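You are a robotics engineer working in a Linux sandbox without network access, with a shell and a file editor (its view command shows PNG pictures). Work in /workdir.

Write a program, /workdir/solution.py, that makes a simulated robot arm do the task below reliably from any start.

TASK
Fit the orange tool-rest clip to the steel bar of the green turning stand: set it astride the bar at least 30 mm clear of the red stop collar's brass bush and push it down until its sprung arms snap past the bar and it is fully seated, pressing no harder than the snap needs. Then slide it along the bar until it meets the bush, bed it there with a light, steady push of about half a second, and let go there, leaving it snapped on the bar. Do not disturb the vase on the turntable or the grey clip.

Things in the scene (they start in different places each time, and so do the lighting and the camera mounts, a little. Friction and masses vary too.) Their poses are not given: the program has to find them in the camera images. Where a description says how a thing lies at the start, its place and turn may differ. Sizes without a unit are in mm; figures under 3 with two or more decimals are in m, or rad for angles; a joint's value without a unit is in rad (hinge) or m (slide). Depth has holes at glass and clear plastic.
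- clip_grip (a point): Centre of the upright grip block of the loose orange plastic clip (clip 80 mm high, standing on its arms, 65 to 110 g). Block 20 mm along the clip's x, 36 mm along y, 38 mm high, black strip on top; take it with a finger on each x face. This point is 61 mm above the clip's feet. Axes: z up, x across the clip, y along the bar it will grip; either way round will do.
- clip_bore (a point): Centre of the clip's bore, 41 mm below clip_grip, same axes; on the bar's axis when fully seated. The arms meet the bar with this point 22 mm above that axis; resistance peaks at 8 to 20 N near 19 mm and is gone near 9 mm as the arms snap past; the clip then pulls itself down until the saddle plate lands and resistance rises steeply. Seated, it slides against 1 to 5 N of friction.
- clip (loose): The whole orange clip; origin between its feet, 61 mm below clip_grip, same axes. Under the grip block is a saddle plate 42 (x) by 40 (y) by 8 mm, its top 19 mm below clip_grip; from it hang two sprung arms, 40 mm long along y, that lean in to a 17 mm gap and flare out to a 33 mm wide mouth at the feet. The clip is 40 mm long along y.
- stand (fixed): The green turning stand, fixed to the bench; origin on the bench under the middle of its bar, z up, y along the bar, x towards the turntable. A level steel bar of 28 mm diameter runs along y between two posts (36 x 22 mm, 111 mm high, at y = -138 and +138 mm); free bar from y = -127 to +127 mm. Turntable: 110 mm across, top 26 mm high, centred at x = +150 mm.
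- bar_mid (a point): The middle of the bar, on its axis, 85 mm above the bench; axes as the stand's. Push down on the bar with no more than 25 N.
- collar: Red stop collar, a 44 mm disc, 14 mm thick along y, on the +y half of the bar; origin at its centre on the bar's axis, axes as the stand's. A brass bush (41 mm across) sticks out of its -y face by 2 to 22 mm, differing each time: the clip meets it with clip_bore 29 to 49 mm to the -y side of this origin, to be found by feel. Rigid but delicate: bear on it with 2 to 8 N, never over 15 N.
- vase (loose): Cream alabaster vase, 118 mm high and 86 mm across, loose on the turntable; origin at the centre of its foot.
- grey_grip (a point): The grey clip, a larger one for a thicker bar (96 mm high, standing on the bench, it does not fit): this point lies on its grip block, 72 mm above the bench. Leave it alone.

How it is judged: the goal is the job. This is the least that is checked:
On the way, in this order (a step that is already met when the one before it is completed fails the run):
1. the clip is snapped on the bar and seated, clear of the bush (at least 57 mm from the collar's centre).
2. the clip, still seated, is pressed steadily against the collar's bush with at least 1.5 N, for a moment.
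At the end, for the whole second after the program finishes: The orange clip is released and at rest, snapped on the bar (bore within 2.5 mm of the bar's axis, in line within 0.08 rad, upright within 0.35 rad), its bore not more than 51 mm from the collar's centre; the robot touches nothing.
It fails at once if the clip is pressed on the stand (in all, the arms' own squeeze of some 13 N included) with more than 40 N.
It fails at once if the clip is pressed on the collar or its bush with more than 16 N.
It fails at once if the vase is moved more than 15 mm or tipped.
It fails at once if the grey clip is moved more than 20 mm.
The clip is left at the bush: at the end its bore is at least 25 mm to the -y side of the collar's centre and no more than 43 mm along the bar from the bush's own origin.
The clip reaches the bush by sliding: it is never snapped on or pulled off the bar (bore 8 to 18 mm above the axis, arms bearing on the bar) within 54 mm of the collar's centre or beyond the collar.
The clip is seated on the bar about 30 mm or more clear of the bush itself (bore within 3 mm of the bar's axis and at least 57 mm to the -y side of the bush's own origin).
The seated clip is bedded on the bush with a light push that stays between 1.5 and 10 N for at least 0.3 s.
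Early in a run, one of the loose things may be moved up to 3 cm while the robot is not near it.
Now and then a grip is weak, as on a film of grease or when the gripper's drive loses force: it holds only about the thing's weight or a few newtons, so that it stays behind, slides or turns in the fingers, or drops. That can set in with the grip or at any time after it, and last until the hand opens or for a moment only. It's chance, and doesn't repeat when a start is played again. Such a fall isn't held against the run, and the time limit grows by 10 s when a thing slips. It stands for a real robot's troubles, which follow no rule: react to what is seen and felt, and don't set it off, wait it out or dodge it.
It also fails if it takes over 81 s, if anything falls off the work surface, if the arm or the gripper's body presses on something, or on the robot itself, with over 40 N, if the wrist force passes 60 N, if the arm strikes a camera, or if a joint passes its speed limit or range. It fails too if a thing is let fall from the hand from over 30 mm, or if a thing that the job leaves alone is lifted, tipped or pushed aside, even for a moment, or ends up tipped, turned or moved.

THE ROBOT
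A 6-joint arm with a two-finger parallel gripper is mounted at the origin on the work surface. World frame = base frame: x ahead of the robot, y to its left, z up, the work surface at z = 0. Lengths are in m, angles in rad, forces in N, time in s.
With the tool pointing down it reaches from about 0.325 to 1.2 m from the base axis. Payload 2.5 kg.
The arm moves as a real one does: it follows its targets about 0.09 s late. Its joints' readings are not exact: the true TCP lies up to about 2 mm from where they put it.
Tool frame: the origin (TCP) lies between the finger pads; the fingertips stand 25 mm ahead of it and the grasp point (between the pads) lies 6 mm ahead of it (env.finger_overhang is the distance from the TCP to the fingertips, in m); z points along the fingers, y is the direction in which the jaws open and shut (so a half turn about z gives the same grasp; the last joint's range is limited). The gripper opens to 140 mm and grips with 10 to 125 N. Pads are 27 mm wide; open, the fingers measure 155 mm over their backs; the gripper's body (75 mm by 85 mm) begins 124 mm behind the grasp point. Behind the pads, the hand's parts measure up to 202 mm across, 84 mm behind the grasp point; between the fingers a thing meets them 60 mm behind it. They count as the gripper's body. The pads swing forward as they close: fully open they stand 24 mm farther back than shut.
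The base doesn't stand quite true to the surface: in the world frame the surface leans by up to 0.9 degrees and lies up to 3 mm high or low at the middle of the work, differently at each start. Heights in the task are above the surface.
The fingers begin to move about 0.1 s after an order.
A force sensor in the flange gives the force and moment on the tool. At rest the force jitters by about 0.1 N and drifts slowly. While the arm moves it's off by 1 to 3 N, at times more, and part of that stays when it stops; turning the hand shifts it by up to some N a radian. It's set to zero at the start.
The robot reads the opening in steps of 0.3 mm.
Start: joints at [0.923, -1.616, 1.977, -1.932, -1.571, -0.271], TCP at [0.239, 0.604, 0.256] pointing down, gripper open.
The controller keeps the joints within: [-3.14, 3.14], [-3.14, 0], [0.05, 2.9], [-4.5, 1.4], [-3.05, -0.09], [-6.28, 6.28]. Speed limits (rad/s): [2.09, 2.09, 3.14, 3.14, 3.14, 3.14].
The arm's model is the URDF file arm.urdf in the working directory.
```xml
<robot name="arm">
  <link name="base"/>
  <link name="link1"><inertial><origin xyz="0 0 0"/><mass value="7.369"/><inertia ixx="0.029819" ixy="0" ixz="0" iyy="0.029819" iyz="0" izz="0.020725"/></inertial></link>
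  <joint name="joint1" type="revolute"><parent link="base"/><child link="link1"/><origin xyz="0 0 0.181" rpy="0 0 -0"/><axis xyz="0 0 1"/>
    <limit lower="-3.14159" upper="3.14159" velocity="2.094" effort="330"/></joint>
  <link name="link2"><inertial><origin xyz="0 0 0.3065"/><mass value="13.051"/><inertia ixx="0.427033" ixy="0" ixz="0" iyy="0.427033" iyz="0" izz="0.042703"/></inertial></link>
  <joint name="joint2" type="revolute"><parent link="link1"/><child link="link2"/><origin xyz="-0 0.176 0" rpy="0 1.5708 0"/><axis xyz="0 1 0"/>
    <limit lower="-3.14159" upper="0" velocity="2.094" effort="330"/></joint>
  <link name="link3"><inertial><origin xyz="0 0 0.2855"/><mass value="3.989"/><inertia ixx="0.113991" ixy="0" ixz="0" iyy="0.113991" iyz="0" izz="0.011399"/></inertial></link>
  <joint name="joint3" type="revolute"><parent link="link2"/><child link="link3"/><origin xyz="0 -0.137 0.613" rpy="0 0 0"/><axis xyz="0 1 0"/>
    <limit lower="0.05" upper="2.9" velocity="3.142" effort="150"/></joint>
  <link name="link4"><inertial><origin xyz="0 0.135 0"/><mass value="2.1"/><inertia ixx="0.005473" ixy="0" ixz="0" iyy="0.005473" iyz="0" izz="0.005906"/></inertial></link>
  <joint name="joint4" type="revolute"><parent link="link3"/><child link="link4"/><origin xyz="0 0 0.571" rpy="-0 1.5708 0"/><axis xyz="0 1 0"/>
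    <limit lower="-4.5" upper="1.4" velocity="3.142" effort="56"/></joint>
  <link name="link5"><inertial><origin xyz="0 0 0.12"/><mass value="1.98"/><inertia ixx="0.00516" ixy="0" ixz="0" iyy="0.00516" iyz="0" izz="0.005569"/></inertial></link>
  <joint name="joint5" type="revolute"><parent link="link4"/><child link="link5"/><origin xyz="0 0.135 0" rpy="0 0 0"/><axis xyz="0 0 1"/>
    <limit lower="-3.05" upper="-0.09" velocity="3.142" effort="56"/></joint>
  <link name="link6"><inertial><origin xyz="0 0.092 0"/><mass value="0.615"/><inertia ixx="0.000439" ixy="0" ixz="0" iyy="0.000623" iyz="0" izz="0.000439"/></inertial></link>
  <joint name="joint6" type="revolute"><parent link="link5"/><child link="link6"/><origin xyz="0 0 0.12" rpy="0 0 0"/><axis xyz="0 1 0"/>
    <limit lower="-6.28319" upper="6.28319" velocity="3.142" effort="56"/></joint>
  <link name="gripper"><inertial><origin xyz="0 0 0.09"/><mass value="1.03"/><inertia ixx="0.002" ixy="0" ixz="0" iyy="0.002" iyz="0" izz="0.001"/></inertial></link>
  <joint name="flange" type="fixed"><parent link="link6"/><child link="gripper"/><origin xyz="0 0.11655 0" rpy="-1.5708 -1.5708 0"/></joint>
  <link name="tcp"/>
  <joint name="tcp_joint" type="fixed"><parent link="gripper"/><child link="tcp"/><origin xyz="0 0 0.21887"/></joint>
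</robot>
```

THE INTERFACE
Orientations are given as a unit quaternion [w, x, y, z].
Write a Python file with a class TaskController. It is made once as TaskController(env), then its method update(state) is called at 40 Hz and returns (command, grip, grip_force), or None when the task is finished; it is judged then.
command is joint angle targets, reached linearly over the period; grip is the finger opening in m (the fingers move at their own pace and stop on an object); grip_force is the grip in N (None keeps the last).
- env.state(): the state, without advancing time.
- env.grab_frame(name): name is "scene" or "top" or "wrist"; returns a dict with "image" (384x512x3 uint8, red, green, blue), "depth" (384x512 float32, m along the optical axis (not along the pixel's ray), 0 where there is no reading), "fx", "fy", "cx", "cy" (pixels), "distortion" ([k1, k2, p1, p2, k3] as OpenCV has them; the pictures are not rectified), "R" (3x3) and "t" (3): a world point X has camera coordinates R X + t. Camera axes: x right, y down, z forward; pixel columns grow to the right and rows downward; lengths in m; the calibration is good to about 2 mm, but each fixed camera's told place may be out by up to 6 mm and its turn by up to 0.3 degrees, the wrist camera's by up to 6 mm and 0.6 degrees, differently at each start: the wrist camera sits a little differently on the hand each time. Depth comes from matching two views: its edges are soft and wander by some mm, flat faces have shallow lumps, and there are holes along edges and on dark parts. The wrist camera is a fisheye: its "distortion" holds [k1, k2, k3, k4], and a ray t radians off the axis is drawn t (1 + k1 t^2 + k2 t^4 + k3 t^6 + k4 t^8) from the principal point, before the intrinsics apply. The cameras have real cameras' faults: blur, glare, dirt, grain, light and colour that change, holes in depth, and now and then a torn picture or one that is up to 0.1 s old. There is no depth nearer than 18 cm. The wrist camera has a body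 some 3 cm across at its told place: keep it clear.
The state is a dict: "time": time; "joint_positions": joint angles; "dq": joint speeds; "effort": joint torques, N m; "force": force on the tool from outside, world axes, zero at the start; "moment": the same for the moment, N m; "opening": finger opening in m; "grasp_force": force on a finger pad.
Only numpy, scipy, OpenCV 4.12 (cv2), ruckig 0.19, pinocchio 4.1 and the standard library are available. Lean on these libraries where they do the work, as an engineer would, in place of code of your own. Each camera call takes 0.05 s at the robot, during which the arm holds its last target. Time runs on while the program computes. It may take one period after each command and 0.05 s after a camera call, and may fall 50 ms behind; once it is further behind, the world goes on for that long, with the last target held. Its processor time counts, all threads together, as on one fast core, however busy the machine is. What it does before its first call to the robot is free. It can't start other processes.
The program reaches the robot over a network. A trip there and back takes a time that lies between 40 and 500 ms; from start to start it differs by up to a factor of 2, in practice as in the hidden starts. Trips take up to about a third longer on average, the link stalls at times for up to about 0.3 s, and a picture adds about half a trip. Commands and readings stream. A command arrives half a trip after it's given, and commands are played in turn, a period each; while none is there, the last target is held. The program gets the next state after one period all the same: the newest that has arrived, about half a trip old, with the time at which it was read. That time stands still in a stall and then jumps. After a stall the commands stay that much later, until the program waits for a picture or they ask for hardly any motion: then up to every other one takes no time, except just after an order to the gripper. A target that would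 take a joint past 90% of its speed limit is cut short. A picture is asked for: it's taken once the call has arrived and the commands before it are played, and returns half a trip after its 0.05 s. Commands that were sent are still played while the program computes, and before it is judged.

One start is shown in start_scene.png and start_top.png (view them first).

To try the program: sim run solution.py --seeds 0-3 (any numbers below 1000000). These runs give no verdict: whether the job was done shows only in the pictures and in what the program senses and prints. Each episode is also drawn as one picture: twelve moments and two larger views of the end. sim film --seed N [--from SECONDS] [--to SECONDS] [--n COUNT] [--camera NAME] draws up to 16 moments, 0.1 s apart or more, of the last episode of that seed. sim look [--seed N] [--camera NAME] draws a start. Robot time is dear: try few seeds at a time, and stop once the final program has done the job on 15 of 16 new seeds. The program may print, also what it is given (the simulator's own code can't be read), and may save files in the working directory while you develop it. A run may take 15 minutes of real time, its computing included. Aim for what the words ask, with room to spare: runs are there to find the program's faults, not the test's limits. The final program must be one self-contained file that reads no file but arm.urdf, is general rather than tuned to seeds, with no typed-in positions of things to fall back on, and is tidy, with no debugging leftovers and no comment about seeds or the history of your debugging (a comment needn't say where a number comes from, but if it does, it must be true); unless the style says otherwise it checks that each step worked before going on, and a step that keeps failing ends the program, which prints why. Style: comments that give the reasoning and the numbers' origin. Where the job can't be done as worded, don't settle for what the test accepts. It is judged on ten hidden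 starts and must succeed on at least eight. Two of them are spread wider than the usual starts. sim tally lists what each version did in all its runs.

View /workdir/start_scene.png

View /workdir/start_top.png

```bash
cd /workdir; ls -la; sim --help; sim run --help; sim film --help; sim look --help; nproc; python3 -V
```

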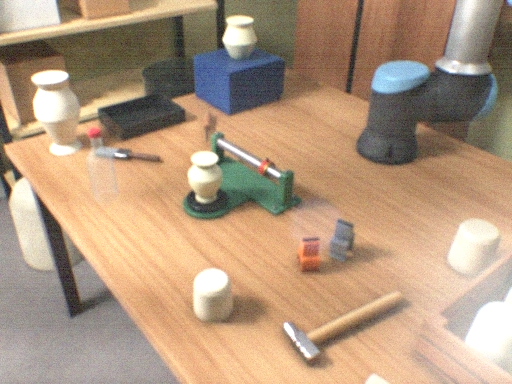

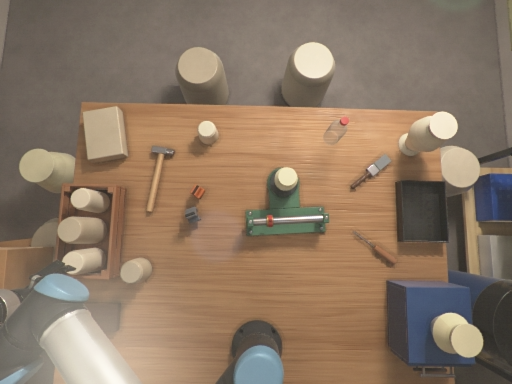

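```text
total 616
drwxr-xr-x  3 agent agent   4096 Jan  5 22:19 .
drwxr-xr-x 23 root  root    4096 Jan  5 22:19 ..
-rw-r--r--  1 agent agent   2862 Jan  1  1970 arm.urdf
drwxr-xr-x  2 agent agent   4096 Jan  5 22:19 pics
-rw-r--r--  1 agent agent 384896 Jan  1  1970 start_scene.png
-rw-r--r--  1 agent agent 227004 Jan  1  1970 start_top.png
usage: sim [-h] {run,look,film,tally} ...

positional arguments:
  {run,look,film,tally}

options:
  -h, --help            show this help message and exit
usage: sim run [-h] [--seeds SEEDS] [--film] program

positional arguments:
  program

options:
  -h, --help     show this help message and exit
  --seeds SEEDS
  --film
usage: sim film [-h] [--seed SEED] [--from START] [--to STOP] [--n N]
                [--camera CAMERA]

options:
  -h, --help       show this help message and exit
  --seed SEED
  --from START
  --to STOP
  --n N
  --camera CAMERA
usage: sim look [-h] [--seed SEED] [--camera CAMERA]

options:
  -h, --help       show this help message and exit
  --seed SEED
  --camera CAMERA
4
Python 3.13.15
```

```bash
cd /workdir; mkdir -p dev; cat > dev/cap0.py <<'E'
import numpy as np, pickle, time
class TaskController:
    def __init__(s, env):
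        s.env=env; s.n=0
        print([a for a in dir(env) if not a.startswith('_')], env.finger_overhang)
    def update(s, st):
        s.n+=1
        if s.n==1:
            print(st)
            d={}
            for c in ('scene','top','wrist'):
                d[c]=s.env.grab_frame(c); print(c, s.env.state()['time'], {k:v for k,v in d[c].items() if k not in('image','depth')})
            d['st']=st
            pickle.dump(d,open('dev/c0_%d.pkl'%(abs(hash(float(d['top']['t'][0])))%100000),'wb'))
            s.q=np.array(st['joint_positions'])
        print(round(st['time'],3),end=' ')
        if s.n>20: return None
        return s.q,0.14,40
E
sim run dev/cap0.py --seeds 0-1; for s in 1 2 3 4 5 6; do sim look --seed $s --camera top; done; sim look --seed 0 --camera wrist; ls pics dev; python3 -c "import matplotlib, cv2, pinocchio"
```

```text
seed 0: ran (2.58 s)
  peaks (forces smoothed over 0.04 s; joint_speed as a share of its limit): {'wrist_N': 0.03, 'joint_speed': 0.0}
  printed:
    ['IKError', 'finger_overhang', 'grab_frame', 'state'] 0.025
    {'time': 0.0, 'joint_positions': array([ 0.92299866, -1.6163004 ,  1.97740246, -1.93189962, -1.5707992 ,
           -0.27100331]), 'dq': array([ 5.55360157e-04, -3.60832736e-04, -1.87394145e-03,  1.94660779e-04,
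           -1.79585625e-03, -6.84048463e-05]), 'effort': array([ 4.43019669e-02, -4.05016484e+01, -4.45553355e+01, -4.31077801e+00,
           -1.83549088e-02,  2.53850452e-02]), 'force': array([0., 0., 0.]), 'moment': array([-3.30965972e-05, -4.65679696e-04,  2.81694491e-04]), 'grasp_force': 0.0, 'opening': 0.139876}
    scene 0.1583 {'fx': 483.84, 'fy': 483.84, 'cx': 248.38000000000002, 'cy': 198.14000000000001, 'distortion': array([0.0177, 0.    , 0.    , 0.    , 0.    ]), 'R': array([[-0.78230184,  0.62274033,  0.01408248],
           [ 0.34951808,  0.45756232, -0.81760249],
           [-0.51559766, -0.63468985, -0.57561085]]), 't': array([ 0.4275134 , -0.15780842,  1.55641731])}
    top 0.4083 {'fx': 312.04, 'fy': 311.72800000000007, 'cx': 257.044, 'cy': 192.276, 'distortion': array([-5.334e-02,  6.130e-02,  9.000e-05,  2.300e-04, -2.032e-02]), 'R': array([[-0.00731775, -0.99995227, -0.00647357],
           [-0.98831685,  0.00821788, -0.15219155],
           [ 0.15223749,  0.00528424, -0.98832982]]), 't': array([0.02257063, 0.5957417 , 1.13141779])}
    wrist 0.6333 {'fx': 335.44000000000005, 'fy': 335.20000000000005, 'cx': 255.5, 'cy': 191.5, 'distortion': array([-0.012,  0.   ,  0.   ,  0.   ]), 'R': array([[ 9.30111607e-01, -3.67276999e-01,  6.95479345e-05],
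           [-3.59260278e-01, -9.09770260e-01,  2.07966648e-01],
           [-7.63180936e-02, -1.93457179e-01, -9.78135915e-01]]), 't': array([0.0188456 , 0.60898208, 0.59561907])}
    0.0 0.65 0.667 0.692 0.717 0.717 0.767 0.792 0.833 0.85 0.867 0.892 0.908 0.95 0.983 1.008 1.033 1.05 1.058 1.083 1.125 
seed 1: ran (2.55 s)
  peaks (forces smoothed over 0.04 s; joint_speed as a share of its limit): {'wrist_N': 0.03, 'joint_speed': 0.0}
  printed:
    ['IKError', 'finger_overhang', 'grab_frame', 'state'] 0.025
    {'time': 0.0, 'joint_positions': array([ 0.92300023, -1.61629908,  1.97740024, -1.93190114, -1.57079877,
           -0.27099916]), 'dq': array([-0.00012816,  0.00027133, -0.00150864,  0.00042713,  0.00098915,
            0.0009851 ]), 'effort': array([-6.04294978e-01, -3.94109034e+01, -4.47799512e+01, -4.33557438e+00,
            4.21938818e-02,  5.89824347e-02]), 'force': array([0., 0., 0.]), 'moment': array([0.00539749, 0.00359812, 0.00203383]), 'grasp_force': 0.0, 'opening': 0.139876}
    scene 0.1583 {'fx': 483.84, 'fy': 483.84, 'cx': 248.38000000000002, 'cy': 198.14000000000001, 'distortion': array([0.0177, 0.    , 0.    , 0.    , 0.    ]), 'R': array([[-0.76906655,  0.63897702,  0.01565284],
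           [ 0.34415411,  0.43460843, -0.83227006],
           [-0.5386043 , -0.63468408, -0.55414937]]), 't': array([ 0.41655547, -0.16600602,  1.53357485])}
    top 0.4 {'fx': 312.04, 'fy': 311.72800000000007, 'cx': 257.044, 'cy': 192.276, 'distortion': array([-5.334e-02,  6.130e-02,  9.000e-05,  2.300e-04, -2.032e-02]), 'R': array([[-1.99767626e-02, -9.99796272e-01, -2.88843820e-03],
           [-9.88652621e-01,  2.01841568e-02, -1.48857630e-01],
           [ 1.48885604e-01, -1.18031536e-04, -9.88854419e-01]]), 't': array([0.04519037, 0.59180161, 1.15417826])}
    wrist 0.6083 {'fx': 335.44000000000005, 'fy': 335.20000000000005, 'cx': 255.5, 'cy': 191.5, 'distortion': array([-0.012,  0.   ,  0.   ,  0.   ]), 'R': array([[ 9.30111633e-01, -3.67276934e-01,  6.94799913e-05],
           [-3.59260192e-01, -9.09770268e-01,  2.07966763e-01],
           [-7.63181841e-02, -1.93457267e-01, -9.78135891e-01]]), 't': array([0.01884043, 0.60898159, 0.59561851])}
    0.0 0.65 0.675 0.692 0.717 0.75 0.775 0.8 0.825 0.842 0.867 0.892 0.917 0.933 0.958 1.0 1.025 1.042 1.067 1.092 1.117 
seed 0 drawn, picture: /workdir/pics/film_2_0.png
seed 1 drawn, picture: /workdir/pics/film_2_1.png
2 run
picture: /workdir/pics/look_1.png
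picture: /workdir/pics/look_2.png
picture: /workdir/pics/look_3.png
picture: /workdir/pics/look_4.png
picture: /workdir/pics/look_5.png
picture: /workdir/pics/look_6.png
picture: /workdir/pics/look_7.png
dev:
c0_40256.pkl
c0_46768.pkl
cap0.py

pics:
film_2_0.png
film_2_1.png
look_1.png
look_2.png
look_3.png
look_4.png
look_5.png
look_6.png
look_7.png
Traceback (most recent call last):
  File "<string>", line 1, in <module>
    import matplotlib, cv2, pinocchio
ModuleNotFoundError: No module named 'matplotlib'
```

```bash
cd /workdir; for s in 7 8 9 10 11 12; do sim look --seed $s --camera top; done; python3 -c "
import cv2,numpy as np
I=[cv2.imread(f'pics/look_{i}.png') for i in [1,2,3,4,5,6,8,9,10,11,12,13]]
print(I[0].shape)
I=[cv2.resize(i,(512,384)) for i in I]
cv2.imwrite('dev/m.png',np.vstack([np.hstack(I[k:k+3]) for k in (0,3,6,9)]))"
```

View /workdir/dev/m.png

View /workdir/pics/look_7.png

View /workdir/pics/film_2_0.png

```text
picture: /workdir/pics/look_8.png
picture: /workdir/pics/look_9.png
picture: /workdir/pics/look_10.png
picture: /workdir/pics/look_11.png
picture: /workdir/pics/look_12.png
picture: /workdir/pics/look_13.png
(384, 512, 3)
```

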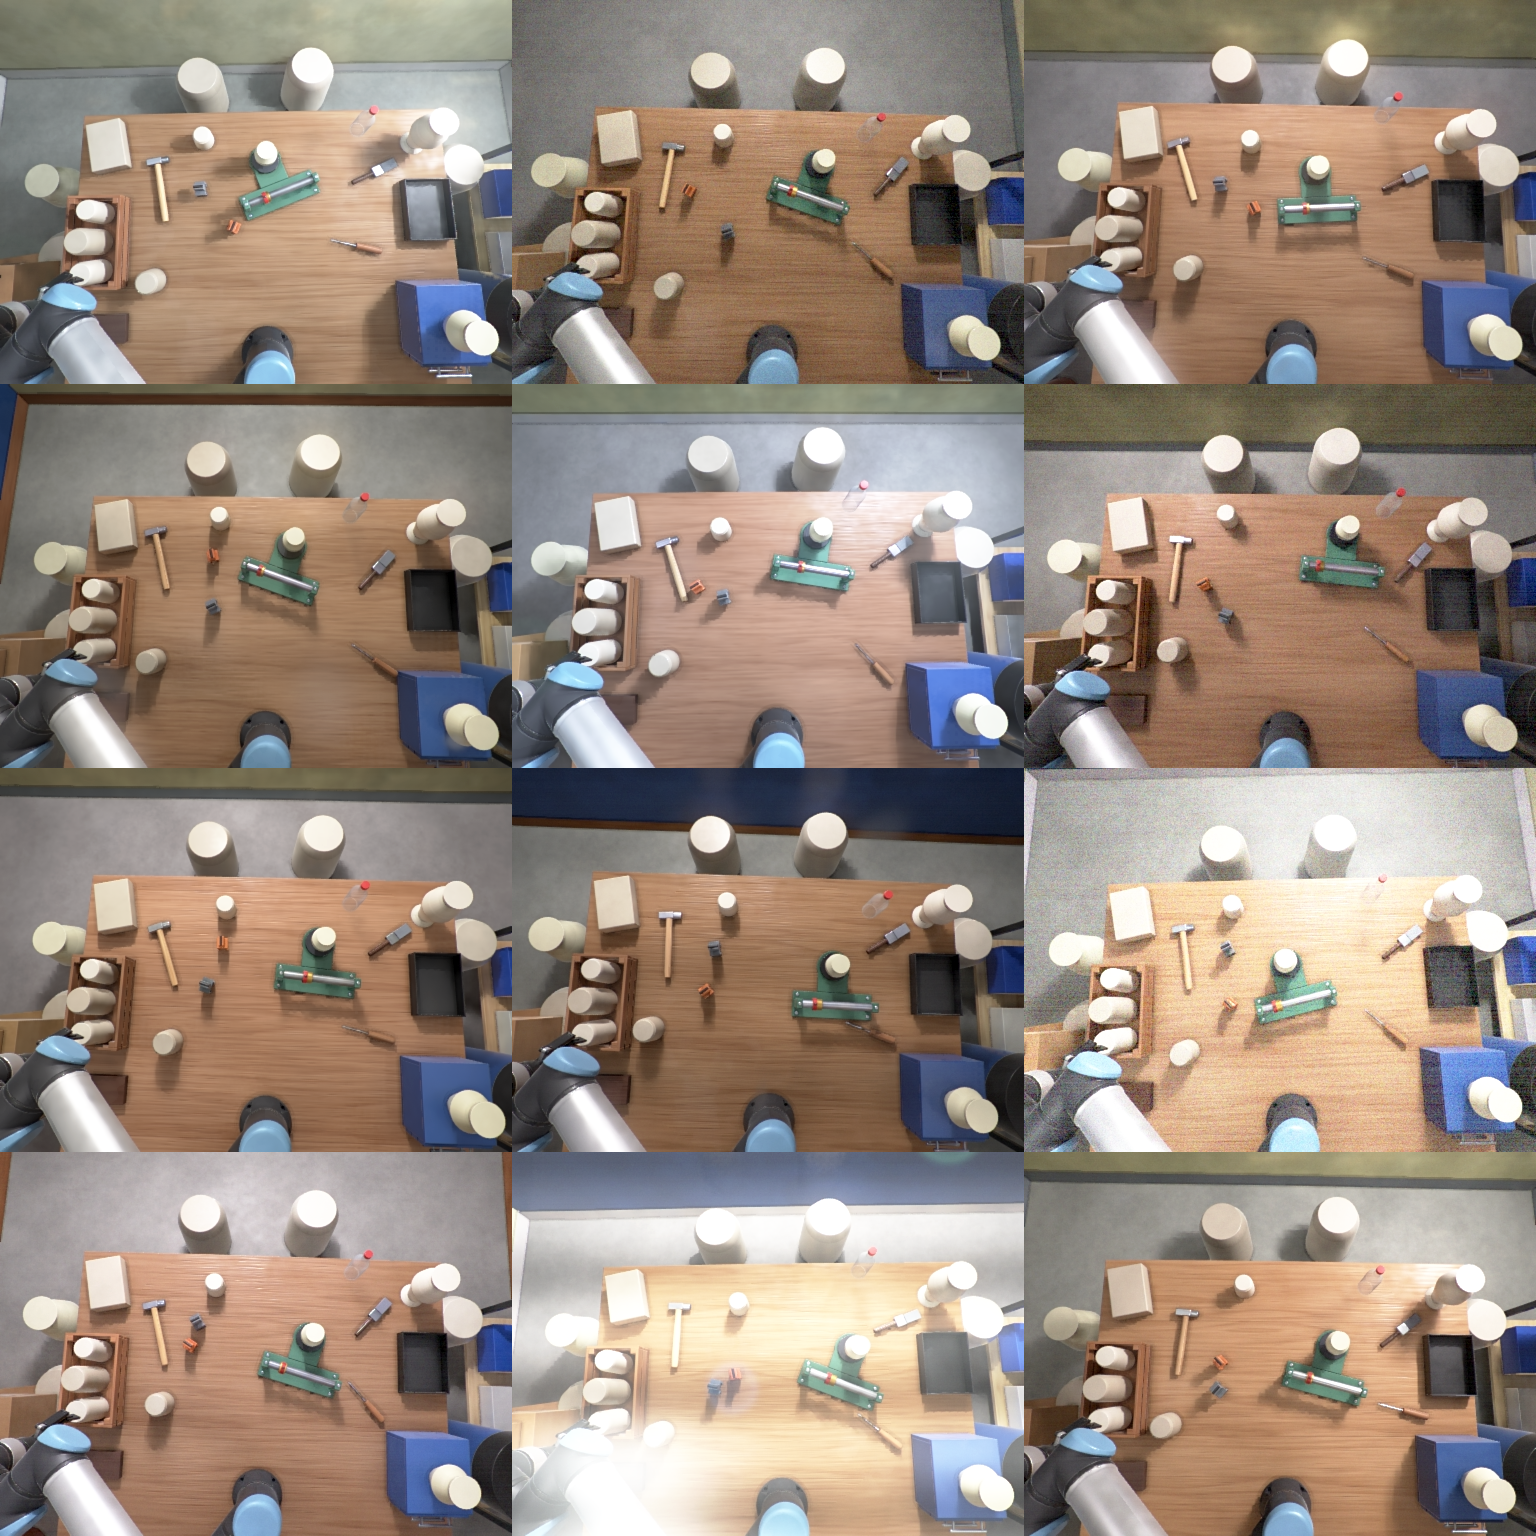

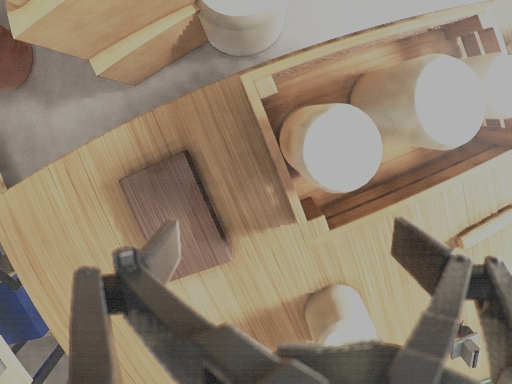

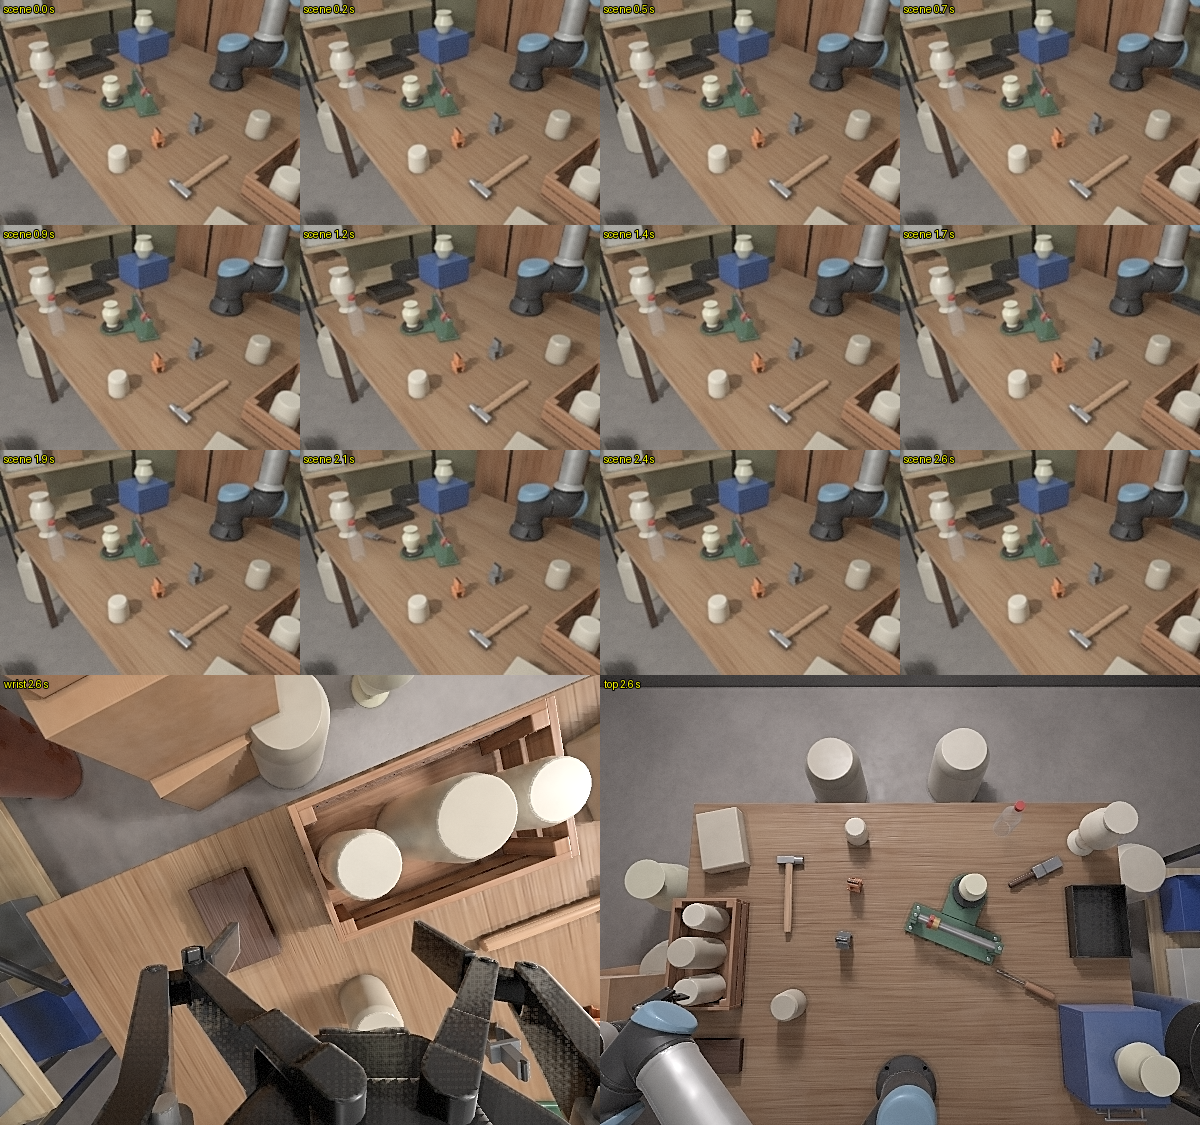

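```bash
cd /workdir; cat > dev/a.py <<'E'
import pickle,glob,numpy as np,cv2,pinocchio as pin
np.set_printoptions(precision=4,suppress=True)
m=pin.buildModelFromUrdf('arm.urdf');dd=m.createData()
def cloud(f,fish):
    u,v=np.meshgrid(np.arange(512.),np.arange(384.));p=np.dstack([u,v]).reshape(-1,1,2)
    K=np.array([[f['fx'],0,f['cx']],[0,f['fy'],f['cy']],[0,0,1]])
    n=(cv2.fisheye.undistortPoints if fish else cv2.undistortPoints)(p,K,np.array(f['distortion'])).reshape(384,512,2)
    X=np.dstack([n,np.ones((384,512))])*f['depth'][...,None]
    return (X-f['t'])@f['R']
rows=[]
for fn in glob.glob('dev/c0*.pkl'):
    d=pickle.load(open(fn,'rb'))
    pin.framesForwardKinematics(m,dd,d['st']['joint_positions']);T=dd.oMf[m.getFrameId('tcp')]
    f=d['wrist'];print(T);print(T.rotation.T@f['R'].T, T.rotation.T@(-f['R'].T@f['t']-T.translation))
    r=[];r2=[]
    for c in('scene','top','wrist'):
        print(c,-d[c]['R'].T@d[c]['t'])
        P=cloud(d[c],c=='wrist');z=cv2.applyColorMap(np.clip((P[...,2]+.02)/.14*255,0,255).astype('u1'),cv2.COLORMAP_TURBO);z[d[c]['depth']==0]=0
        r.append(z);r2.append(d[c]['image'][...,::-1])
    rows+=[np.hstack(r2),np.hstack(r)]
cv2.imwrite('dev/m.png',np.vstack(rows))
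E
python3 dev/a.py
```

View /workdir/dev/m.png

```text
  R =
    0.367938      0.92985  2.01919e-06
     0.92985    -0.367938 -7.95585e-06
-6.65481e-06  4.80481e-06           -1
  p = 0.239175 0.604409 0.256205

[[ 0.0007 -0.9781 -0.208 ]
 [ 1.      0.0007  0.0002]
 [-0.0001 -0.208   0.9781]] [ 0.0695 -0.0194 -0.1997]
scene [1.1921 0.7938 0.7608]
top [0.4167 0.0117 1.209 ]
wrist [0.2467 0.6762 0.4559]
  R =
    0.367941     0.929849  3.13561e-06
    0.929849    -0.367941 -5.77535e-06
-4.21649e-06  5.04063e-06           -1
  p = 0.239175 0.604411 0.256206

[[ 0.0007 -0.9781 -0.208 ]
 [ 1.      0.0007  0.0002]
 [-0.0001 -0.208   0.9781]] [ 0.0695 -0.0194 -0.1997]
scene [1.2035 0.7793 0.7051]
top [0.4141 0.0334 1.2295]
wrist [0.2467 0.6762 0.4559]
```

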